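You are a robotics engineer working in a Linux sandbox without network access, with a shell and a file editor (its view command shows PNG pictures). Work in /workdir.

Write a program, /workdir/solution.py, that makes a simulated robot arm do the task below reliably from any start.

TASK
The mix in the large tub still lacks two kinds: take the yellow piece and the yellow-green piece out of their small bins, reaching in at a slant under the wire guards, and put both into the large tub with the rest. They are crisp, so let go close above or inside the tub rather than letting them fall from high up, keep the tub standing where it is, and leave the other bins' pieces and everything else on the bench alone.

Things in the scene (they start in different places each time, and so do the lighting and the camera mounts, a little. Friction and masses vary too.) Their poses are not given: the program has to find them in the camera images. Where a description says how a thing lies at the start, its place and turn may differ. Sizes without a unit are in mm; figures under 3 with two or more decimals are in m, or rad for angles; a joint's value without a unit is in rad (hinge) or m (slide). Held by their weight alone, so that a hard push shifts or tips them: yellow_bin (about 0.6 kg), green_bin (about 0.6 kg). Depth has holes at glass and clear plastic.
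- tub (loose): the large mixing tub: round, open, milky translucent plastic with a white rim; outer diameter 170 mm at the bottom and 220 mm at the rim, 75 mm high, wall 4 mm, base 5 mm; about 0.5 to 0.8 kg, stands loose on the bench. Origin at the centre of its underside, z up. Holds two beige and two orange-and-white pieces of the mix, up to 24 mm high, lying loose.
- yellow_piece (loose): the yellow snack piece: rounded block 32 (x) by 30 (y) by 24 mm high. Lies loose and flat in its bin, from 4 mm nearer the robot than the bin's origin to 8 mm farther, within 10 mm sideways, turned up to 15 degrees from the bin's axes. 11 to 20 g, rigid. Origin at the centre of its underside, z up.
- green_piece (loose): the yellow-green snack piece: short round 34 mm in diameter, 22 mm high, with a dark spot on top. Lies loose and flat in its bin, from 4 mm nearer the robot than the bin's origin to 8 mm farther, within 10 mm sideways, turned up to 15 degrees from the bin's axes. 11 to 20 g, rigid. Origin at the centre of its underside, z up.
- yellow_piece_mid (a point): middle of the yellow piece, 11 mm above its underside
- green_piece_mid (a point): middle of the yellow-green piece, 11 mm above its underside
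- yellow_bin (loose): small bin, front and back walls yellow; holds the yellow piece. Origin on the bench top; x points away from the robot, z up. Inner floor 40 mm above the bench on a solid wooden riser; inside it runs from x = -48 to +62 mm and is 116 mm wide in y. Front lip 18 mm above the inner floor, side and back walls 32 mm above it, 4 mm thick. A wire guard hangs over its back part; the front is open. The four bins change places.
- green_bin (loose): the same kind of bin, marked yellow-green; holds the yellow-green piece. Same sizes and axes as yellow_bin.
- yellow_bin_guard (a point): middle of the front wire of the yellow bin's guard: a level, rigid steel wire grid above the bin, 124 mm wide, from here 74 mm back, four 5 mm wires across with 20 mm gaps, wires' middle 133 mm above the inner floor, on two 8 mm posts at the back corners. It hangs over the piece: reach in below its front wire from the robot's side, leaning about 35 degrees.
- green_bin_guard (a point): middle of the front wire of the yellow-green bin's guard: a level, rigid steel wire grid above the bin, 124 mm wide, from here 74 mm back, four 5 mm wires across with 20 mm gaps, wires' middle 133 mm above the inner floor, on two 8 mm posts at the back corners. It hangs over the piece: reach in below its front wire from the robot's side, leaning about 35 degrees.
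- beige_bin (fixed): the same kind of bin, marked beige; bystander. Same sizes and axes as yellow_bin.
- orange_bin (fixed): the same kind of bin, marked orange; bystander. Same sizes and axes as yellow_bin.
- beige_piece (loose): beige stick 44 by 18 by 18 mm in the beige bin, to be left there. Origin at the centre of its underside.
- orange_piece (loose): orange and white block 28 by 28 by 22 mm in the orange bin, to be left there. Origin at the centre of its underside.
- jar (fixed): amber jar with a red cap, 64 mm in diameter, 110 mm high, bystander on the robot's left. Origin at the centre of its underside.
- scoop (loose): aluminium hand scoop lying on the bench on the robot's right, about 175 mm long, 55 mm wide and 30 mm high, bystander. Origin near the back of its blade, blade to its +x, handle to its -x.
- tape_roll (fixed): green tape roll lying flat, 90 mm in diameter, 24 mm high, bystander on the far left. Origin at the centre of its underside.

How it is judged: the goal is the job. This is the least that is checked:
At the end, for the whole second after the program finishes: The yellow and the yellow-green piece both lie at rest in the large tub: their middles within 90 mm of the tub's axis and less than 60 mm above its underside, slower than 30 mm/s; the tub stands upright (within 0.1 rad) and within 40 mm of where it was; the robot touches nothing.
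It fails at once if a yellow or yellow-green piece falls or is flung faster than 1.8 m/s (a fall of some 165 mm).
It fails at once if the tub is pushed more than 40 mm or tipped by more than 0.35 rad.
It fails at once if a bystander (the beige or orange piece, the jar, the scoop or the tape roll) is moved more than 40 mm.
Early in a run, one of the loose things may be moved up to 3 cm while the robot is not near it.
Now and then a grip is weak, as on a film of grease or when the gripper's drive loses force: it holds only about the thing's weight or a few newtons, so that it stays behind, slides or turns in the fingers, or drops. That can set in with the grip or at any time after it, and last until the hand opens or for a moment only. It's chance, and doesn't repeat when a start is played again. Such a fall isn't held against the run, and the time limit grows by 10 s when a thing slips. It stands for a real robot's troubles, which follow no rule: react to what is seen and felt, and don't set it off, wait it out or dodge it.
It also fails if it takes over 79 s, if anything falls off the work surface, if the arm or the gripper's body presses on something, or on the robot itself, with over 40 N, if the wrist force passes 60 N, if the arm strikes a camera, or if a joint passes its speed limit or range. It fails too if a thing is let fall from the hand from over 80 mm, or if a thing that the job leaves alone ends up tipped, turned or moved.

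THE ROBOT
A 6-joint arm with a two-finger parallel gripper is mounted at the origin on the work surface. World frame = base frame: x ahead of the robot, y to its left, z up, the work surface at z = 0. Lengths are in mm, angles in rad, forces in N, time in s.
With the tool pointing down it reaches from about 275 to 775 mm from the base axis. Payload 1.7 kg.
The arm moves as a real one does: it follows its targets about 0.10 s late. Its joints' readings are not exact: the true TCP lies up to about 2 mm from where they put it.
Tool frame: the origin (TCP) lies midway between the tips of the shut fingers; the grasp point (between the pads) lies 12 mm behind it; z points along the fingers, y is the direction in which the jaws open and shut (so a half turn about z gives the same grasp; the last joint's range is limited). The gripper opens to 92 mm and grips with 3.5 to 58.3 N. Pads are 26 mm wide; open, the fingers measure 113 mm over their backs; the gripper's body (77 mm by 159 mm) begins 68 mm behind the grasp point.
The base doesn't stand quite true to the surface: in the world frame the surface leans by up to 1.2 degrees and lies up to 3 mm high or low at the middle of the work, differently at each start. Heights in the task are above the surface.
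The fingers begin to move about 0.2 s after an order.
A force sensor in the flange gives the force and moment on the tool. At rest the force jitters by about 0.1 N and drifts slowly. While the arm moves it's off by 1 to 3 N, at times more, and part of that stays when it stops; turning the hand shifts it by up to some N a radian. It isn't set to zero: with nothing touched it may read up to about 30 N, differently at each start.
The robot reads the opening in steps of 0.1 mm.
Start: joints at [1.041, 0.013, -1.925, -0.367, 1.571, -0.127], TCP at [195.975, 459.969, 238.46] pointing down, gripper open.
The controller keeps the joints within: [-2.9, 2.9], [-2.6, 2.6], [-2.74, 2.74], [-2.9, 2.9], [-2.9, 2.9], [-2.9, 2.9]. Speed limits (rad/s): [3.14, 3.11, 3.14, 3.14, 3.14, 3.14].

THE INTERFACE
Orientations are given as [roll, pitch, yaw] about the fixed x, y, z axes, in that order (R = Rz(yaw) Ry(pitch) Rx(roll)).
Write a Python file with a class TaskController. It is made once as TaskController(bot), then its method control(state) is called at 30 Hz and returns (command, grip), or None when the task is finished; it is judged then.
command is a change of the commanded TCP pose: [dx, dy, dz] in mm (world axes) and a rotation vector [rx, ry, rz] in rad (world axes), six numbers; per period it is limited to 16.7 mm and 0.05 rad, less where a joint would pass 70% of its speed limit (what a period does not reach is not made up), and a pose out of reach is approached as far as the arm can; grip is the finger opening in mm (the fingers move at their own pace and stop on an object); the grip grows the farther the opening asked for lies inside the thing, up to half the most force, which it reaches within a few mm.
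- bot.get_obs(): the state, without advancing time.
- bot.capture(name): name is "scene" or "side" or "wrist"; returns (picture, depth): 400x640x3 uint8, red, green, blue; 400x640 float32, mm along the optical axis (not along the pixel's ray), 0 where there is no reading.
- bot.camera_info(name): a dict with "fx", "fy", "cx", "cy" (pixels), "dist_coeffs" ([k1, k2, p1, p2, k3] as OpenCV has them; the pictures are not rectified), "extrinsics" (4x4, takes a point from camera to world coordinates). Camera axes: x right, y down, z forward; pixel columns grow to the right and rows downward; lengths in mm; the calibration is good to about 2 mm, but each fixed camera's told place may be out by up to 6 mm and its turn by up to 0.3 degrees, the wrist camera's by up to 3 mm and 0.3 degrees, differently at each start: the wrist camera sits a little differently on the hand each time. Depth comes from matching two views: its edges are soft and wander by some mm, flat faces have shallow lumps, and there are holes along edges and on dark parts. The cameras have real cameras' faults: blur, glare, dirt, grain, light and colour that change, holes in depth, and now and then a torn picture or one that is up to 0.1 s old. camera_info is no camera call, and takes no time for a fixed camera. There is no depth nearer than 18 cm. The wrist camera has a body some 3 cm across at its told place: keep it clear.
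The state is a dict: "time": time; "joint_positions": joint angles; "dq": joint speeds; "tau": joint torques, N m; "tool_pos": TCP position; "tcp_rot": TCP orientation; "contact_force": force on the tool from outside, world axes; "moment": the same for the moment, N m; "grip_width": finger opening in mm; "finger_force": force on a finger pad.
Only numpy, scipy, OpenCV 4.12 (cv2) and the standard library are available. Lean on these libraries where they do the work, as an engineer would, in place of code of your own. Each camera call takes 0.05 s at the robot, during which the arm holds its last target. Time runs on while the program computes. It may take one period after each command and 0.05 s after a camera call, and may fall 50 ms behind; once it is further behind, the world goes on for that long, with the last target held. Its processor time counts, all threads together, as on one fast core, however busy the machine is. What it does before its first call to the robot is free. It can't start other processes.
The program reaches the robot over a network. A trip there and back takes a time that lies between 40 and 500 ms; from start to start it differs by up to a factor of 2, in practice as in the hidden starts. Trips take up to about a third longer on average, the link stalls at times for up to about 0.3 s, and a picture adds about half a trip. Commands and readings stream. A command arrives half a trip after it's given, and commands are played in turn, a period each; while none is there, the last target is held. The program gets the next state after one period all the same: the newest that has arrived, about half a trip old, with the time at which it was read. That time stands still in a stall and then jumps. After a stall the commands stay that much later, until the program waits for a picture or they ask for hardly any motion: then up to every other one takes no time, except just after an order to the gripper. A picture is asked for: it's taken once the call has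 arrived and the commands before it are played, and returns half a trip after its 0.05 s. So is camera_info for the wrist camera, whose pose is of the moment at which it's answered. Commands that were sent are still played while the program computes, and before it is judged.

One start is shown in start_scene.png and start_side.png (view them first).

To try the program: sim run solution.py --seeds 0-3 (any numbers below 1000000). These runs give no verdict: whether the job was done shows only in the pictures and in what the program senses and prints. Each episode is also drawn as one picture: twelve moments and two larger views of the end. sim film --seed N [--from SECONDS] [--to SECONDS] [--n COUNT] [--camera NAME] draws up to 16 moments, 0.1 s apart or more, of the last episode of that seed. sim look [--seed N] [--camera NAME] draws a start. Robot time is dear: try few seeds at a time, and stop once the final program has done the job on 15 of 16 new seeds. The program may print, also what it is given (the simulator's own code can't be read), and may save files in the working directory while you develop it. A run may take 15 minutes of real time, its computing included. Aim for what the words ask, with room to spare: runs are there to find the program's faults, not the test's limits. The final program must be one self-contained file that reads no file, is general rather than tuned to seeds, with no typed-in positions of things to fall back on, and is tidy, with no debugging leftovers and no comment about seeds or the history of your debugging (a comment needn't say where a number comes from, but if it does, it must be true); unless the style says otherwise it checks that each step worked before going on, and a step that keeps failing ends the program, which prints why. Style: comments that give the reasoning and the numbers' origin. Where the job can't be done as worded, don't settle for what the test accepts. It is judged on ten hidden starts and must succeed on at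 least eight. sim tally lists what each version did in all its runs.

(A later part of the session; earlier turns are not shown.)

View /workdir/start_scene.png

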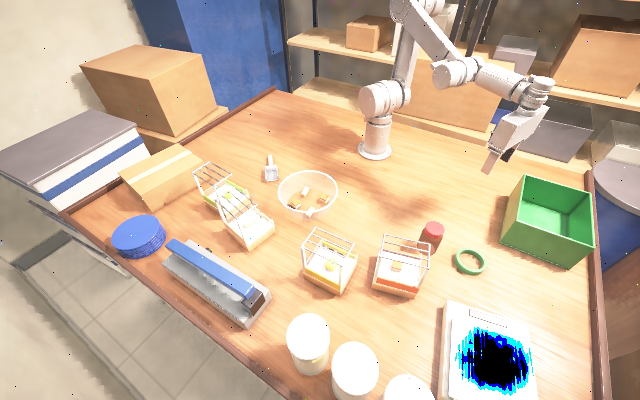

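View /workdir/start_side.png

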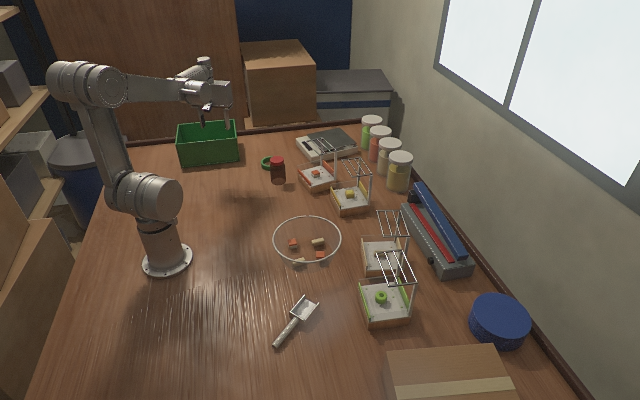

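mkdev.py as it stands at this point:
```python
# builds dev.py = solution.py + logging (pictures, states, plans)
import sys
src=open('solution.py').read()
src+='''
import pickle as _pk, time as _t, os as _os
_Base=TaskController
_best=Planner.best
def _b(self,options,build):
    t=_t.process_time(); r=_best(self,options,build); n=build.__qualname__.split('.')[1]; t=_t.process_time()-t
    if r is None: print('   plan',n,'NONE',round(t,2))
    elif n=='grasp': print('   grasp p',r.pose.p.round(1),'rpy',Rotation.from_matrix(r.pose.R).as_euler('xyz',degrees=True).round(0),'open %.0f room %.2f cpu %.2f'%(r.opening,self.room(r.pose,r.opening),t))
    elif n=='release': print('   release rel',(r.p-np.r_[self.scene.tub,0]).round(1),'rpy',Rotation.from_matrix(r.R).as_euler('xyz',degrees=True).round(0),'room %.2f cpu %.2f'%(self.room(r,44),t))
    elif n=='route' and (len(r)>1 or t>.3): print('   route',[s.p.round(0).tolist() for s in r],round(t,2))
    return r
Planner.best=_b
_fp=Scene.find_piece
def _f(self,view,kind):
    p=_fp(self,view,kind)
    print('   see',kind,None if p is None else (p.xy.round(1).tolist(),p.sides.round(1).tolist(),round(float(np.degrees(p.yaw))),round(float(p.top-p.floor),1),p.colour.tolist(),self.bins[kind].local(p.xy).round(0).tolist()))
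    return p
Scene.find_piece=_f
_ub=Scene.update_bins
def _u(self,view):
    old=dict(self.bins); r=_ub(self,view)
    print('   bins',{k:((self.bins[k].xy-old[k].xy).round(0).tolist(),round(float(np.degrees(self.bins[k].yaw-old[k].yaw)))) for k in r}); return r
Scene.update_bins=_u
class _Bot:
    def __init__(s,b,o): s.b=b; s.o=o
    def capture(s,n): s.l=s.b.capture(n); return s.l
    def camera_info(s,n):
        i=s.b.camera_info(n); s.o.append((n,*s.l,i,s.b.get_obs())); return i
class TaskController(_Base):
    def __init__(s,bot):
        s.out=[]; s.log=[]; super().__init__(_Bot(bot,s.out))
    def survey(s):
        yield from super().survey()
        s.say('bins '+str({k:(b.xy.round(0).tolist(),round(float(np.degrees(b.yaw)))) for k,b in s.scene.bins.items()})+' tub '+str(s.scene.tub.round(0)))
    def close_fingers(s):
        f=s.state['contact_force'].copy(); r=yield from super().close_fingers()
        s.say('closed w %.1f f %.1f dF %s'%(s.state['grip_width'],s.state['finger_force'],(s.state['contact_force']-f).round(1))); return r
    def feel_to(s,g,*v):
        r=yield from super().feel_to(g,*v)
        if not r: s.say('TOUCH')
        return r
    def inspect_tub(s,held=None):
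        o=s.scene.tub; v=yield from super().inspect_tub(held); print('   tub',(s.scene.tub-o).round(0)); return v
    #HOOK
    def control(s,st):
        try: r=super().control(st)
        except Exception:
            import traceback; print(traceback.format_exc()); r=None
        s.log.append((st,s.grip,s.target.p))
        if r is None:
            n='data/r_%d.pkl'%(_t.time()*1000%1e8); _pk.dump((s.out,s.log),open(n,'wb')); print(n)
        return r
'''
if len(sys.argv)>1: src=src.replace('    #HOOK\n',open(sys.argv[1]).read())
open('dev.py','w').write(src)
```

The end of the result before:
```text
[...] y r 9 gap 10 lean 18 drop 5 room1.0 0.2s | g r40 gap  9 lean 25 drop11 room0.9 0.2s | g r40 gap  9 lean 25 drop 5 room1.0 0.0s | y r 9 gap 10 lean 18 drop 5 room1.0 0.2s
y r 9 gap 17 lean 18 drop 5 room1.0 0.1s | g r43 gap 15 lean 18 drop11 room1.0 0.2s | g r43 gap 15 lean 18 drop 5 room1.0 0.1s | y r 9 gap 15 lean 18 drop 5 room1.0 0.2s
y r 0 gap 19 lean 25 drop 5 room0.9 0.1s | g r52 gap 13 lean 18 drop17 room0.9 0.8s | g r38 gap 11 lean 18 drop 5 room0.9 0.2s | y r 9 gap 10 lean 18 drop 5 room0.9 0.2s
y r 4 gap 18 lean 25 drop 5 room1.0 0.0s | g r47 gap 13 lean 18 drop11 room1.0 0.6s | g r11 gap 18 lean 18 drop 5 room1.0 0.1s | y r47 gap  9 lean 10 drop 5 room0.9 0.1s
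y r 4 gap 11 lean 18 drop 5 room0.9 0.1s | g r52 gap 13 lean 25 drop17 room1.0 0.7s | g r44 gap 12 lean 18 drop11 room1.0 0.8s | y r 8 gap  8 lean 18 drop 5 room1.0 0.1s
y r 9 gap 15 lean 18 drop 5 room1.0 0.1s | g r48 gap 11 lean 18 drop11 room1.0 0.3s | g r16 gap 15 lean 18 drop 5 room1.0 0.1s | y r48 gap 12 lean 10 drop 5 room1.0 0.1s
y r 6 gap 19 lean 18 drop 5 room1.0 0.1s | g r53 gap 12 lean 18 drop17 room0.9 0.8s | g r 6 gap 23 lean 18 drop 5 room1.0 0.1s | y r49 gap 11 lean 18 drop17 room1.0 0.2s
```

```bash
cd /workdir; awk 'length>100{print FILENAME": "FNR" long"}' solution.py; sed -n '1,75p;385,800p' solution.py | head -c 29000
```

```bash
cd /workdir; sim run solution.py --seeds 100-103
```

```text
"""Move the yellow and the yellow-green piece from their guarded bins into the tub.

1. Survey the bench with the wrist camera: find the four bins by the pattern of
   their guards, and tell them apart by the pieces in them. The fixed cameras add
   the tub's rough place and whatever else stands about.
2. For each piece: look at it from close by, choose a slanted grasp that leaves
   room round the hand and the arm, take it, carry it low, and set it down on a
   free spot of the tub's floor.
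3. Look into the tub. A piece that is not there is searched for and taken again.

Lengths are in mm, angles in rad. All geometry is done in the bench frame: the
world frame, levelled so that the bench top is z = 0.
"""
from dataclasses import dataclass
from itertools import product

import cv2
import numpy as np
from scipy.optimize import least_squares, linear_sum_assignment
from scipy.spatial import cKDTree
from scipy.spatial.distance import cdist
from scipy.spatial.transform import Rotation

RATE = 30.0
UP = np.array([0.0, 0.0, 1.0])
rad = np.radians

# ---- The things: sizes from the task unless noted ----
BIN_FLOOR, BIN_LIP, BIN_WALL, GUARD_Z = 40.0, 58.0, 72.0, 173.0    # above the bench
BIN_FRONT, BIN_BACK, BIN_SIDE = -48.0, 62.0, 58.0                  # inner faces
WIRES_X = np.linspace(-12.0, 62.0, 4)   # the front wire's x is measured in wrist depth
WIRES_Y = 59.5                          # side wires: 124 wide less one 5 mm wire, halved
TUB_FLOOR, TUB_HEIGHT = 5.0, 75.0
TUB_BASE_R, TUB_RIM_R = 83.0, 108.0     # to the middle of the 4 mm wall
WANTED = ("yellow", "green")
# They are 24 and 22 high or more, however they lie. Yellow's bound is well above the
# 18 of the beige sticks, which have the same hue.
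LEAST_HEIGHT = {"yellow": 21.5, "green": 19.0}
FOOTPRINT = {"yellow": 21.0, "green": 17.0}     # radius that holds it, corners being rounded
# Each kind's hue (degrees) and saturation against the white bin floor, and its width
# across: medians of what the wrist camera measures in differing light.
KINDS = {"yellow": (52, 0.43, 30), "green": (87, 0.41, 31),
         "beige": (41, 0.21, 20), "orange": (16, 0.51, 27)}

# ---- The robot ----
# Link lengths, fitted to logged joint angles and TCP poses: shoulder height, upper
# arm, forearm, sideways offset at joint 4, joint 4 to 5, joint 5 to the TCP.
SHOULDER_Z, UPPER_ARM, FOREARM, SIDE_OFFSET, WRIST_LINK, HAND_LENGTH = (
    259.58, 315.61, 313.52, 63.24, 199.34, 224.01)
ELBOW_LIMIT = 2.66      # the joint's range ends at 2.74
ARM_RADIUS = 40.0       # forearm and wrist measure 35 to 37 in the fixed cameras' depth
CAMERA_RADIUS = 18.0    # 15 for its body and 3 for the error of its told place
PAD_HALF, FINGER_THICK, GRASP_DEPTH, FULL_OPEN = 13.0, 10.5, 12.0, 92.0
# The gripper's body as boxes in the tool frame. Depth pictures show that its 77 mm
# are a slab of about 44 with a narrow stub on the side away from the camera.
BODY_BOXES = [((-24, -80, -190), (24, 80, -78)), ((-57, -22, -170), (-24, 22, -82)),
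              ((-30, -30, -275), (30, 30, -190))]

# ---- Margins ----
# Wanted room round each part. The wrist camera (3) and the joint readings (2) are
# out by up to 5 together; parts that I know less exactly get more.
FINGER_ROOM, BODY_ROOM, ARM_ROOM = 7.0, 15.0, 20.0
LEAST_ROOM = 0.1        # share of the wanted room below which a pose is refused
TIP_GAP = 5.0           # lowest finger corner above the floor: those same 5 mm
CLEAR_Z = 215.0         # a TCP this high passes over the guards
CARRY_Z = 118.0         # a held piece clears the tub's rim, yet has not far to fall
STANDOFF = 110.0        # from here the piece is still seen above the fingertips
SHUT = 6.0              # far inside any piece, so empty fingers close visibly
RELEASE_SPARE = 12.0    # opens enough to let go without sweeping the mix aside
EMPTY_WIDTH = 16.0      # no wanted piece is thinner than 22
CONTACT_FORCE = 8.0     # well above the 1 to 3 N that moving puts on the sensor
CREEP_SPEED = 30.0      # mm/s: a touch is felt some 0.2 s late, so this overshoots by 6
ATTEMPTS = 4


    top: float
    colour: np.ndarray

    @classmethod
    def from_top(cls, view, floor):
        xy, sides, angle = cv2.minAreaRect(view.points[:, :2].astype(np.float32))
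        # Keeping only level pixels trims about 3 mm off each side's length.
        return cls(np.array(xy), rad(angle), np.array(sides) + 3, floor,
                   np.percentile(view.points[:, 2], 80), np.median(view.colours, axis=0))

    def has_size_of(self, kind):
        """Lying on any face (22 to 34 across), or propped up askew."""
        return (self.sides.min() > 19 and 25 < self.sides.max() < 48
                and self.top - self.floor > LEAST_HEIGHT[kind])


def blobs(view, bridge=3):
    """Split into patches that hang together as seen from above, the largest first.
    Gaps of less than `bridge` cells of 2 mm do not count."""
    if len(view.points) == 0:
        return []
    low, high = view.points[:, :2].min(0), view.points[:, :2].max(0)
    grid, box = Grid((low + high) / 2, (high - low).max() / 2 + 20, 2.0), np.ones((3, 3), np.uint8)
    image = cv2.morphologyEx(grid.covered(view.points), cv2.MORPH_CLOSE, box,
                             iterations=bridge // 2)
    image = cv2.morphologyEx(image, cv2.MORPH_OPEN, box)
    _, labels, stats, _ = cv2.connectedComponentsWithStats(image.astype(np.uint8))
    label, area = labels[grid.index(view.points)], stats[:, cv2.CC_STAT_AREA] * grid.cell ** 2
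    return [view.only(label == k) for k in np.argsort(-area) if k and area[k] > 150]


def tops_on(view, floor):
    """Level faces as high above a floor as a piece's top, even if it lies on another."""
    view = view.between(floor + 13, floor + 60)
    return view.only(view.flat)


def piece_in_bin(view, a_bin):
    tops = tops_on(view, BIN_FLOOR)
    # A bin holds one piece only, so bridge the stripes that the wires may hide of it.
    patches = blobs(tops.only(a_bin.contains(tops.points, -5)), bridge=7)
    return Piece.from_top(patches[0], BIN_FLOOR) if patches else None


def chroma(colours):
    """Colour without brightness, as a plane vector: hue is its angle, saturation its length."""
    rgb = np.asarray(colours, np.float32).reshape(-1, 1, 3)
    hue, saturation, _ = cv2.cvtColor(rgb, cv2.COLOR_RGB2HSV)[:, 0].T
    return np.c_[np.cos(rad(hue)), np.sin(rad(hue))] * saturation[:, None]


def name_bins(view, bins):
    """The bins by kind, and each kind's colour in this light; None if a piece is not seen."""
    pieces = [piece_in_bin(view, b) for b in bins]
    if any(piece is None for piece in pieces):
        return None
    floors = view.between(BIN_FLOOR - 4, BIN_FLOOR + 4)
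    white = np.median(floors.colours[np.any([b.contains(floors.points, -10) for b in bins], 0)], 0)
    hue, saturation, width = np.array(list(KINDS.values())).T
    expected = np.c_[np.cos(rad(hue)), np.sin(rad(hue))] * saturation[:, None]
    # Glare can bleach yellow to beige, so width counts too: 40 mm weigh as full saturation.
    cost = [np.sum((chroma(piece.colour / white) - expected) ** 2, axis=1)
            + ((piece.sides.min() - width) / 40) ** 2 for piece in pieces]
    kinds = [list(KINDS)[k] for k in linear_sum_assignment(cost)[1]]
    return dict(zip(kinds, bins)), {k: piece.colour for k, piece in zip(kinds, pieces)}


class Scene:
    """What is known to stand on the bench."""

    def __init__(self, bins, palette, tub, clutter):
        self.bins, self.palette, self.tub, self.clutter = bins, palette, tub, clutter
        self.mix = np.empty((0, 3))              # points on what lies in the tub

    def update_bins(self, view):
        """Follow the two loose bins, where they are in full view; returns those kinds."""
        seen = []
        for kind in WANTED:
            old = self.bins[kind]
            nearby = view.only(old.contains(view.points, 45))
            found = find_bins(nearby, old.xy, 140, old.yaw + rad(np.arange(-12, 13, 3)), 1, 0.7)
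            if found:
                self.bins[kind] = found[0]
                seen.append(kind)
        return seen

    def bin_at(self, xy):
        return next((b for b in self.bins.values() if b.contains(xy)), None)

    def in_tub(self, xy):
        # Even a piece against the wall has its middle well within the base's radius.
        return np.linalg.norm(xy - self.tub) < TUB_BASE_R

    def looks_like(self, colours, kind):
        """By hue alone, which glare leaves as it is. Orange, yellow and green lie some 30
        degrees apart; beige has yellow's hue and must be ruled out by its shape."""
        seen, known = chroma(colours), chroma(self.palette[kind])[0]
        saturation = np.linalg.norm(seen, axis=1)
        along = seen @ known / np.linalg.norm(known)
        return (saturation > 0.12) & (along > saturation * np.cos(rad(15)))

    def find_piece(self, view, kind):
        """The piece of that kind, be it in a bin, in the tub or on the bench; or None."""
        piece = piece_in_bin(view, self.bins[kind])     # there it is known without its colour
        if piece and piece.has_size_of(kind):
            return piece
        tops = tops_on(view, 0.0)
        near_bin = np.any([b.contains(tops.points, 7) for b in self.bins.values()], axis=0)
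        places = [(tops.only(within_reach(tops.points) & ~near_bin), 0.0)]
        tops = tops_on(view, BIN_FLOOR)
        places += [(tops.only(b.contains(tops.points, -5)), BIN_FLOOR) for b in self.bins.values()]
        for tops, base in places:
            for patch in blobs(tops):
                floor = TUB_FLOOR if self.in_tub(patch.points[:, :2].mean(0)) else base
                # Pieces that touch make one patch: split it by hue and height.
                own = (self.looks_like(patch.colours, kind)
                       & (patch.points[:, 2] > floor + LEAST_HEIGHT[kind]))
                for part in [patch] + blobs(patch.only(own))[:1]:
                    piece = Piece.from_top(part, floor)
                    if piece.has_size_of(kind) and self.looks_like(piece.colour, kind)[0]:
                        return piece
        return None

    def obstacles(self):
        return np.vstack([b.outline() for b in self.bins.values()]
                         + [tub_outline(self.tub), self.clutter, self.mix])


# =============================== Planning ===============================

@dataclass
class Grasp:
    pose: Pose
    opening: float
    lean: float
    corners: np.ndarray     # of the piece once it is held, in the tool frame


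class Planner:
    """Chooses poses and ways that leave room round the hand, its camera and the arm."""

    SKIN = 2.5              # obstacle points lie in the middle of walls and wires

    def __init__(self, scene, bench, camera_mount):
        self.scene, self.bench, self.camera_mount = scene, bench, camera_mount
        self.points = scene.obstacles()
        self.tree = cKDTree(self.points)

    def room(self, pose, opening, held=None):
        """The tightest gap as a share of the room wanted there, at most 1."""
        posture = arm_posture(self.bench.pose_to_world(pose))
        if posture is None:
            return 0.0
        arm = self.bench.from_world(posture[1])
        balls = [(arm, ARM_RADIUS, ARM_ROOM),
                 ([pose.p + pose.R @ self.camera_mount.p], CAMERA_RADIUS, BODY_ROOM)]
        if held is not None:
            balls.append((pose.p + held @ pose.R.T, 0.0, BODY_ROOM))
        shares = [1.0, (arm[:, 2].min() - ARM_RADIUS) / ARM_ROOM]
        for centres, radius, wanted in balls:
            gap = self.tree.query(centres, distance_upper_bound=radius + wanted + self.SKIN)[0]
            shares.append((gap.min() - radius - self.SKIN) / wanted)
        local = self.points[self.tree.query_ball_point(pose.backed(125).p, 165)] - pose.p
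        local = local @ pose.R
        local[:, 1] = np.abs(local[:, 1])        # the hand is symmetric, so one finger will do
        finger = ((-PAD_HALF, opening / 2, -80), (PAD_HALF, opening / 2 + FINGER_THICK, 0))
        for (low, high), wanted in [(finger, FINGER_ROOM)] + [(b, BODY_ROOM) for b in BODY_BOXES]:
            outside = local - np.clip(local, low, high)
            gap = np.sqrt(np.einsum("ij,ij->i", outside, outside).min(initial=1e6))
            shares.append((gap - self.SKIN) / wanted)
        return min(shares)

    def best(self, options, build):
        """The option with the least sum of its own cost and a price for lack of room.

        An option is (cost, *arguments); build(*arguments) gives the result, the poses
        that need room, and the other arguments of room(). Cheap options are tried
        first, so the search ends as soon as no later one can win.
        """
        least, choice = np.inf, None
        for cost, *arguments in sorted(options, key=lambda option: option[0]):
            if cost >= least:
                break
            result, poses, hand = build(*arguments)
            total = cost
            for pose in poses:
                room = self.room(pose, *hand)
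                total = max(total, cost + 6 * (1 / room - 1) if room > LEAST_ROOM else np.inf)
                if total >= least:
                    break
            if total < least:
                least, choice = total, result
        return choice

    def viewpoint(self, target, distance, above_axis, lean):
        """A pose from which the target is seen that angle above the optical axis (the
        fingers hide the lower part of the picture), leaning about as asked."""
        a_bin = self.scene.bin_at(target[:2])
        yaw = a_bin.yaw if a_bin else bearing(target)

        def build(its_lean, its_distance):
            R = hand_rotation(yaw, its_lean)
            ray = R @ self.camera_mount.R @ [0, -np.sin(above_axis), np.cos(above_axis)]
            pose = Pose(target - its_distance * ray - R @ self.camera_mount.p, R)
            pose = pose.raised_to(CLEAR_Z)
            return pose, [pose], (FULL_OPEN,)

        return self.best([(abs(its_lean - lean) + extra / 300, its_lean, distance + extra)
                          for its_lean in rad(np.arange(-10, 41, 5)) for extra in (0, 50, 100)],
                         build)

    def grasp(self, piece, is_round, extra_gap):
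        """How to take a piece: in a bin leaning 35 degrees, elsewhere upright, and with the
        pads flat on its sides, unless other things stand in the way of that. A nearer
        bin's guard, in particular, is passed by tilting the hand sideways."""
        a_bin = self.scene.bin_at(piece.xy)
        heading, liked_lean = (a_bin.yaw, 35) if a_bin else (bearing(piece.xy), 5)
        square = (piece.yaw - heading + np.pi / 4) % (np.pi / 2) - np.pi / 4
        start, span = heading + (0 if is_round else square), 6 if a_bin else 12
        size, height = piece.sides.max(), piece.top - piece.floor
        to_lip = a_bin.local(piece.xy)[0] - BIN_FRONT - size / 2 if a_bin else np.inf
        options = []
        for turn, lean, tilt, spare in product(np.arange(-span, span + 1) * 7.5,
                                               range(5 if a_bin else -10, 51, 5),
                                               (0, -8, 8, -15, 15), (22, 13, 6)):
            yaw = start + rad(turn)
            askew = 0 if is_round else (turn + 45) % 90 - 45
            # The piece leaves along the fingers, so close to the lip it needs a steeper way out.
            scrape = (BIN_LIP - BIN_FLOOR) * np.tan(rad(lean)) + 4 - to_lip
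            # A tilt lifts one pad, which should still cover the top 12 mm of the piece.
            lifted = (size + spare / 2 + FINGER_THICK) * abs(np.sin(rad(tilt))) * np.cos(rad(lean))
            uncovered = 12 - (height - TIP_GAP - lifted)
            # Each divisor is the departure from the ideal that I count as one unit of cost.
            cost = (((lean - liked_lean) / 10) ** 2 + ((yaw - heading) / rad(35)) ** 2
                    + (askew / 10) ** 2 + (tilt / 8) ** 2 + ((22 - spare) / 8) ** 2
                    + (max(uncovered, 0) / 2.5) ** 2 + max(scrape, 0) / 0.7)
            if abs(yaw - bearing(piece.xy)) < rad(100):         # well inside the last joint's range
                options.append((cost, yaw, rad(lean), rad(tilt), spare))

        def build(yaw, lean, tilt, spare):
            extent = np.abs(turn2(piece.yaw - yaw)) @ piece.sides
            length, width = (size, size) if is_round else extent
            R, opening = hand_rotation(yaw, lean, tilt), width + spare
            # The grasp point goes over the piece's middle, as low as the finger corners allow.
            dip = PAD_HALF * abs(R[2, 0]) + (opening / 2 + FINGER_THICK) * abs(R[2, 1])
            pose = Pose(np.r_[piece.xy + GRASP_DEPTH * R[:2, 2],
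                              piece.floor + TIP_GAP + extra_gap + dip], R)
            corners = np.array([np.r_[piece.xy + turn2(yaw) @ (x, y), z] for x, y, z in product(
                (-length / 2, length / 2), (-width / 2, width / 2), (piece.floor, piece.top))])
            return (Grasp(pose, opening, lean, (corners - pose.p) @ R),
                    [pose.backed(d) for d in np.linspace(0, STANDOFF, 5)], (opening,))

        return self.best(options, build)

    def tub_spots(self, kind, later_kind):
        """Spots on the tub's floor, and the gap that the piece would have round it at each,
        or the later piece at the best spot then left, if that is less."""
        tub, mix = self.scene.tub, self.scene.mix
        offsets = cell_offsets(56, 4.0).reshape(-1, 2)
        spots = tub + offsets[np.linalg.norm(offsets, axis=1) <= 56]
        free = TUB_BASE_R - 2 - np.linalg.norm(spots - tub, axis=1)
        if len(mix):
            free = np.minimum(free, cKDTree(mix[:, :2]).query(spots)[0])
        gap = free - FOOTPRINT[kind]
        if later_kind:
            left = np.minimum(free, cdist(spots, spots) - FOOTPRINT[kind]).max(axis=1)
            # The small share of its own gap settles ties.
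            gap = np.minimum(gap, left - FOOTPRINT[later_kind]) + gap / 20
        return spots, gap

    def release(self, grasp, opening, kind, later_kind):
        """Where to let go: just above a free spot of the tub's floor. The more of its lean
        the hand keeps, the flatter the piece lands, but the rim allows only part of it."""
        tub = self.scene.tub
        spots, gap = self.tub_spots(kind, later_kind)
        options = [((max(12 - gap[k], 0) / 4) ** 2 + abs(turn) / 40
                    + ((rad(lean) - grasp.lean) / rad(20)) ** 2 + (drop - 5) / 5,
                    spots[k], rad(turn), rad(lean), drop)
                   for k, turn, lean, drop in product(np.argsort(-gap)[:24], (0, -30, 30, -60, 60),
                                                      (25, 18, 10, 0, -10), (5, 11, 17))]

        def build(spot, turn, lean, drop):
            R = hand_rotation(bearing(tub) + turn, lean)
            corners = grasp.corners @ R.T
            pose = Pose(np.r_[spot - corners[:, :2].mean(0),
                              TUB_FLOOR + drop - corners[:, 2].min()], R)
            return pose, [pose.raised_to(z) for z in np.linspace(pose.p[2], CARRY_Z, 4)], (opening,)

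        return self.best(options, build)

    def route(self, start, goal, opening, held=None):
        """Waypoints to the goal: straight if there is room, else after backing out, with
        the hand's turn put off until the end, or over the top. Low ways are preferred."""
        def build(back, height, turn_late):
            over_goal = goal.raised_to(height)
            stops = [start]
            for stop in (start.backed(back), start.backed(back).raised_to(height),
                         Pose(over_goal.p, start.R) if turn_late else over_goal, over_goal, goal):
                if stops[-1].travel(stop) > 0.01:
                    stops.append(stop)
            poses = [pose for a, b in zip(stops, stops[1:])
                     for pose in a.towards(b, line(0.0, 1.0, 15 / a.travel(b))[1:])]
            return stops[1:], poses, (opening, held)

        return self.best([(back / 60 + height / 100 + turn_late / 2, back, height, turn_late)
                          for back, height, turn_late in product(
                              (0, 40, 80), (0, 145, 175, CLEAR_Z, 300), (False, True))], build)


# =============================== Acting ===============================

class TaskController:
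    """The job is one generator: each yield is one period's command."""

    def __init__(self, bot):
        self.bot = bot
        self.bench = Bench()
        self.rays = {}
        self.state = self.target = self.scene = self.camera_mount = None
        self.grip = FULL_OPEN
        self.last_held_at = None
        self.job = self.run()

    def control(self, state):
        self.state = state
        if self.target is None:
            self.target = self.measured_pose()
        if self.grip == SHUT and self.is_holding():
            self.last_held_at = self.bench.from_world(state["tool_pos"])[:2]
        try:
            return next(self.job), self.grip
        except StopIteration:
            self.say("done: both pieces were seen in the tub")
        except GiveUp as reason:
            self.say(f"giving up: {reason}")
        return None

    def say(self, text):
        print(f"{self.state['time']:5.1f} s  {text}")

    # ---- Motion. self.target is the commanded pose, in the world frame. ----

    def measured_pose(self):
        return Pose(np.array(self.state["tool_pos"], float),
                    Rotation.from_euler("xyz", self.state["tcp_rot"]).as_matrix())

    def here(self):
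        return self.bench.pose_from_world(self.target)

    def is_holding(self):
        return self.state["grip_width"] > EMPTY_WIDTH

    def wait(self, seconds, until=lambda: False):
        """Hold still, by the robot's clock, which stands while the link stalls."""
        end = self.state["time"] + seconds
        while self.state["time"] < end and not until():
            yield np.zeros(6)
        return until()

    def glide(self, goal, speed):
        """Commands for a straight move that starts and ends softly, at that top speed."""
        start, goal = self.target, self.bench.pose_to_world(goal)
        postures = [arm_posture(pose) for pose in start.towards(goal, np.linspace(0, 1, 9))]
        joints = np.array([posture[0] for posture in postures if posture is not None])
        sweep = 8 * np.abs(np.diff(joints, axis=0)).max() if len(joints) > 1 else 0
        # The controller drops what exceeds 2.2 rad/s at a joint or 1.5 rad/s at the hand.
        seconds = np.pi / 2 * max(np.linalg.norm(goal.p - start.p) / speed, sweep / 1.6,
                                  np.linalg.norm(start.turn_to(goal)) / 1.0, 0.2)
        shares = (1 - np.cos(np.linspace(0, np.pi, int(seconds * RATE) + 2)[1:])) / 2
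        for pose in start.towards(goal, shares):
            command = np.r_[pose.p - self.target.p, self.target.turn_to(pose)]
            self.target = pose
            yield command

    def has_arrived(self):
        return (self.measured_pose().travel(self.target) < 3
                and np.abs(self.state["dq"]).max() < 0.03)

    def move(self, goal, speed=350.0):
        """Go there and come to rest, making up for any part that the controller dropped."""
        for _ in range(3):
            yield from self.glide(goal, speed)
            if (yield from self.wait(1.5, self.has_arrived)):
                return
            self.target = self.measured_pose()
        raise GiveUp("the arm does not reach the pose it is sent to")

    def feel_to(self, goal, stop=lambda: False):
        """Creep there, unless told to stop; on a touch, ease off by 4 mm and return False."""
        start, rest = self.here(), np.array(self.state["contact_force"])

        def touching():
            return np.linalg.norm(self.state["contact_force"] - rest) > CONTACT_FORCE

        for command in self.glide(goal, CREEP_SPEED):
            yield command
            if touching() or stop():
                break
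        yield from self.wait(1.0, lambda: touching() or self.has_arrived())
        if not touching():
            return True
        at = self.bench.pose_from_world(self.measured_pose())
        back = (start.p - goal.p) / np.linalg.norm(start.p - goal.p)
        yield from self.move(Pose(at.p + 4 * back, at.R))
        return False

    def planner(self):
        return Planner(self.scene, self.bench, self.camera_mount)

    def travel(self, goal, held=None, speed=350.0):
        opening = max(self.grip, self.state["grip_width"])
        stops = self.planner().route(self.here(), goal, opening, held)
        if stops is None:
            raise GiveUp("there is no clear way for the arm")
        for stop in stops[:-1]:
            yield from self.glide(stop, speed)
```

```text
seed 100: ran (40.27 s, 1.38 s of it while the program computed)
  peaks (forces smoothed over 0.04 s; joint_speed as a share of its limit): {'wrist_N': 1.36, 'joint_speed': 0.49}
  printed:
     22.6 s  the yellow piece lies in the tub
     38.7 s  the green piece lies in the tub
     38.7 s  done: both pieces were seen in the tub
seed 101: ran (38.23 s, 0.77 s of it while the program computed)
  peaks (forces smoothed over 0.04 s; joint_speed as a share of its limit): {'wrist_N': 2.39, 'joint_speed': 0.5}
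  printed:
     21.6 s  the green piece lies in the tub
     36.6 s  the yellow piece lies in the tub
     36.6 s  done: both pieces were seen in the tub
seed 102: ran (54.66 s, 1.02 s of it while the program computed)
  peaks (forces smoothed over 0.04 s; joint_speed as a share of its limit): {'wrist_N': 1.75, 'joint_speed': 0.5}
  printed:
     15.5 s  green piece: it slipped from the fingers
     30.7 s  the green piece lies in the tub
     38.5 s  yellow piece: it slipped from the fingers
     53.0 s  the yellow piece lies in the tub
     53.0 s  done: both pieces were seen in the tub
seed 103: ran (32.1 s, 5.03 s of it while the program computed)
  peaks (forces smoothed over 0.04 s; joint_speed as a share of its limit): {'wrist_N': 2.46, 'joint_speed': 0.5}
  printed:
     21.8 s  the green piece lies in the tub
     23.6 s  yellow piece: there is no room for the hand round it
     25.6 s  yellow piece: there is no room for the hand round it
     27.5 s  yellow piece: there is no room for the hand round it
     29.4 s  yellow piece: there is no room for the hand round it
     29.4 s  giving up: 4 attempts at the yellow piece failed
seed 100 drawn, picture: /workdir/pics/film_21_100.png
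seed 101 drawn, picture: /workdir/pics/film_21_101.png
seed 102 drawn, picture: /workdir/pics/film_21_102.png
seed 103 drawn, picture: /workdir/pics/film_21_103.png
4 run
```

View /workdir/pics/film_21_103.png

```bash
cd /workdir; sed -i 's/r=_ub(self,view)/r=_ub(self,view) or WANTED/' mkdev.py; cat > hook3.txt <<'E'
    def run(s):
        yield from s.survey(); yield from s.inspect_tub()
        p=yield from s.locate('yellow',s.scene.bins['yellow'].xy)
E
python3 mkdev.py hook3.txt; sim run dev.py --seeds 103
```

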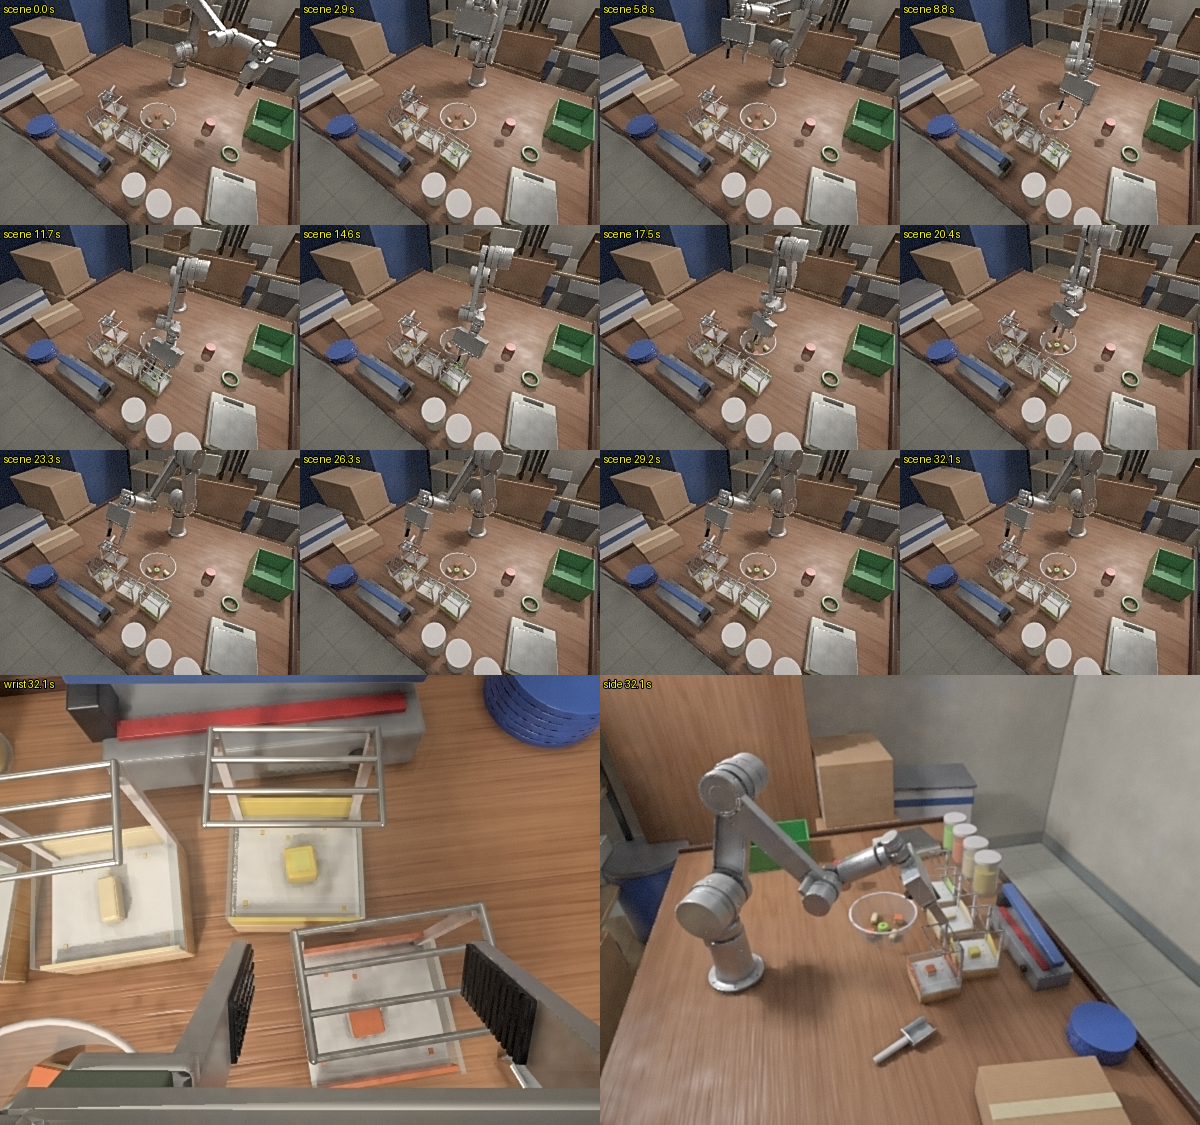

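```text
seed 103: ran (10.52 s, 0.5 s of it while the program computed)
  peaks (forces smoothed over 0.04 s; joint_speed as a share of its limit): {'wrist_N': 2.46, 'joint_speed': 0.42}
  printed:
      4.0 s  bins {'beige': ([679.0, 43.0], 1), 'green': ([680.0, 207.0], -6), 'yellow': ([692.0, -134.0], -7), 'orange': ([548.0, -184.0], 1)} tub [469.  93.]
       tub [-1. -0.]
       bins {'yellow': ([0.0, -0.0], 0)}
       see yellow ([695.0, -138.9], [32.6, 32.1], 88, 24.9, [216.0, 197.0, 111.0], [3.0, -5.0])
      8.9 s  done: both pieces were seen in the tub
    data/r_22678711.pkl
seed 103 drawn, picture: /workdir/pics/film_22_103.png
1 run
```

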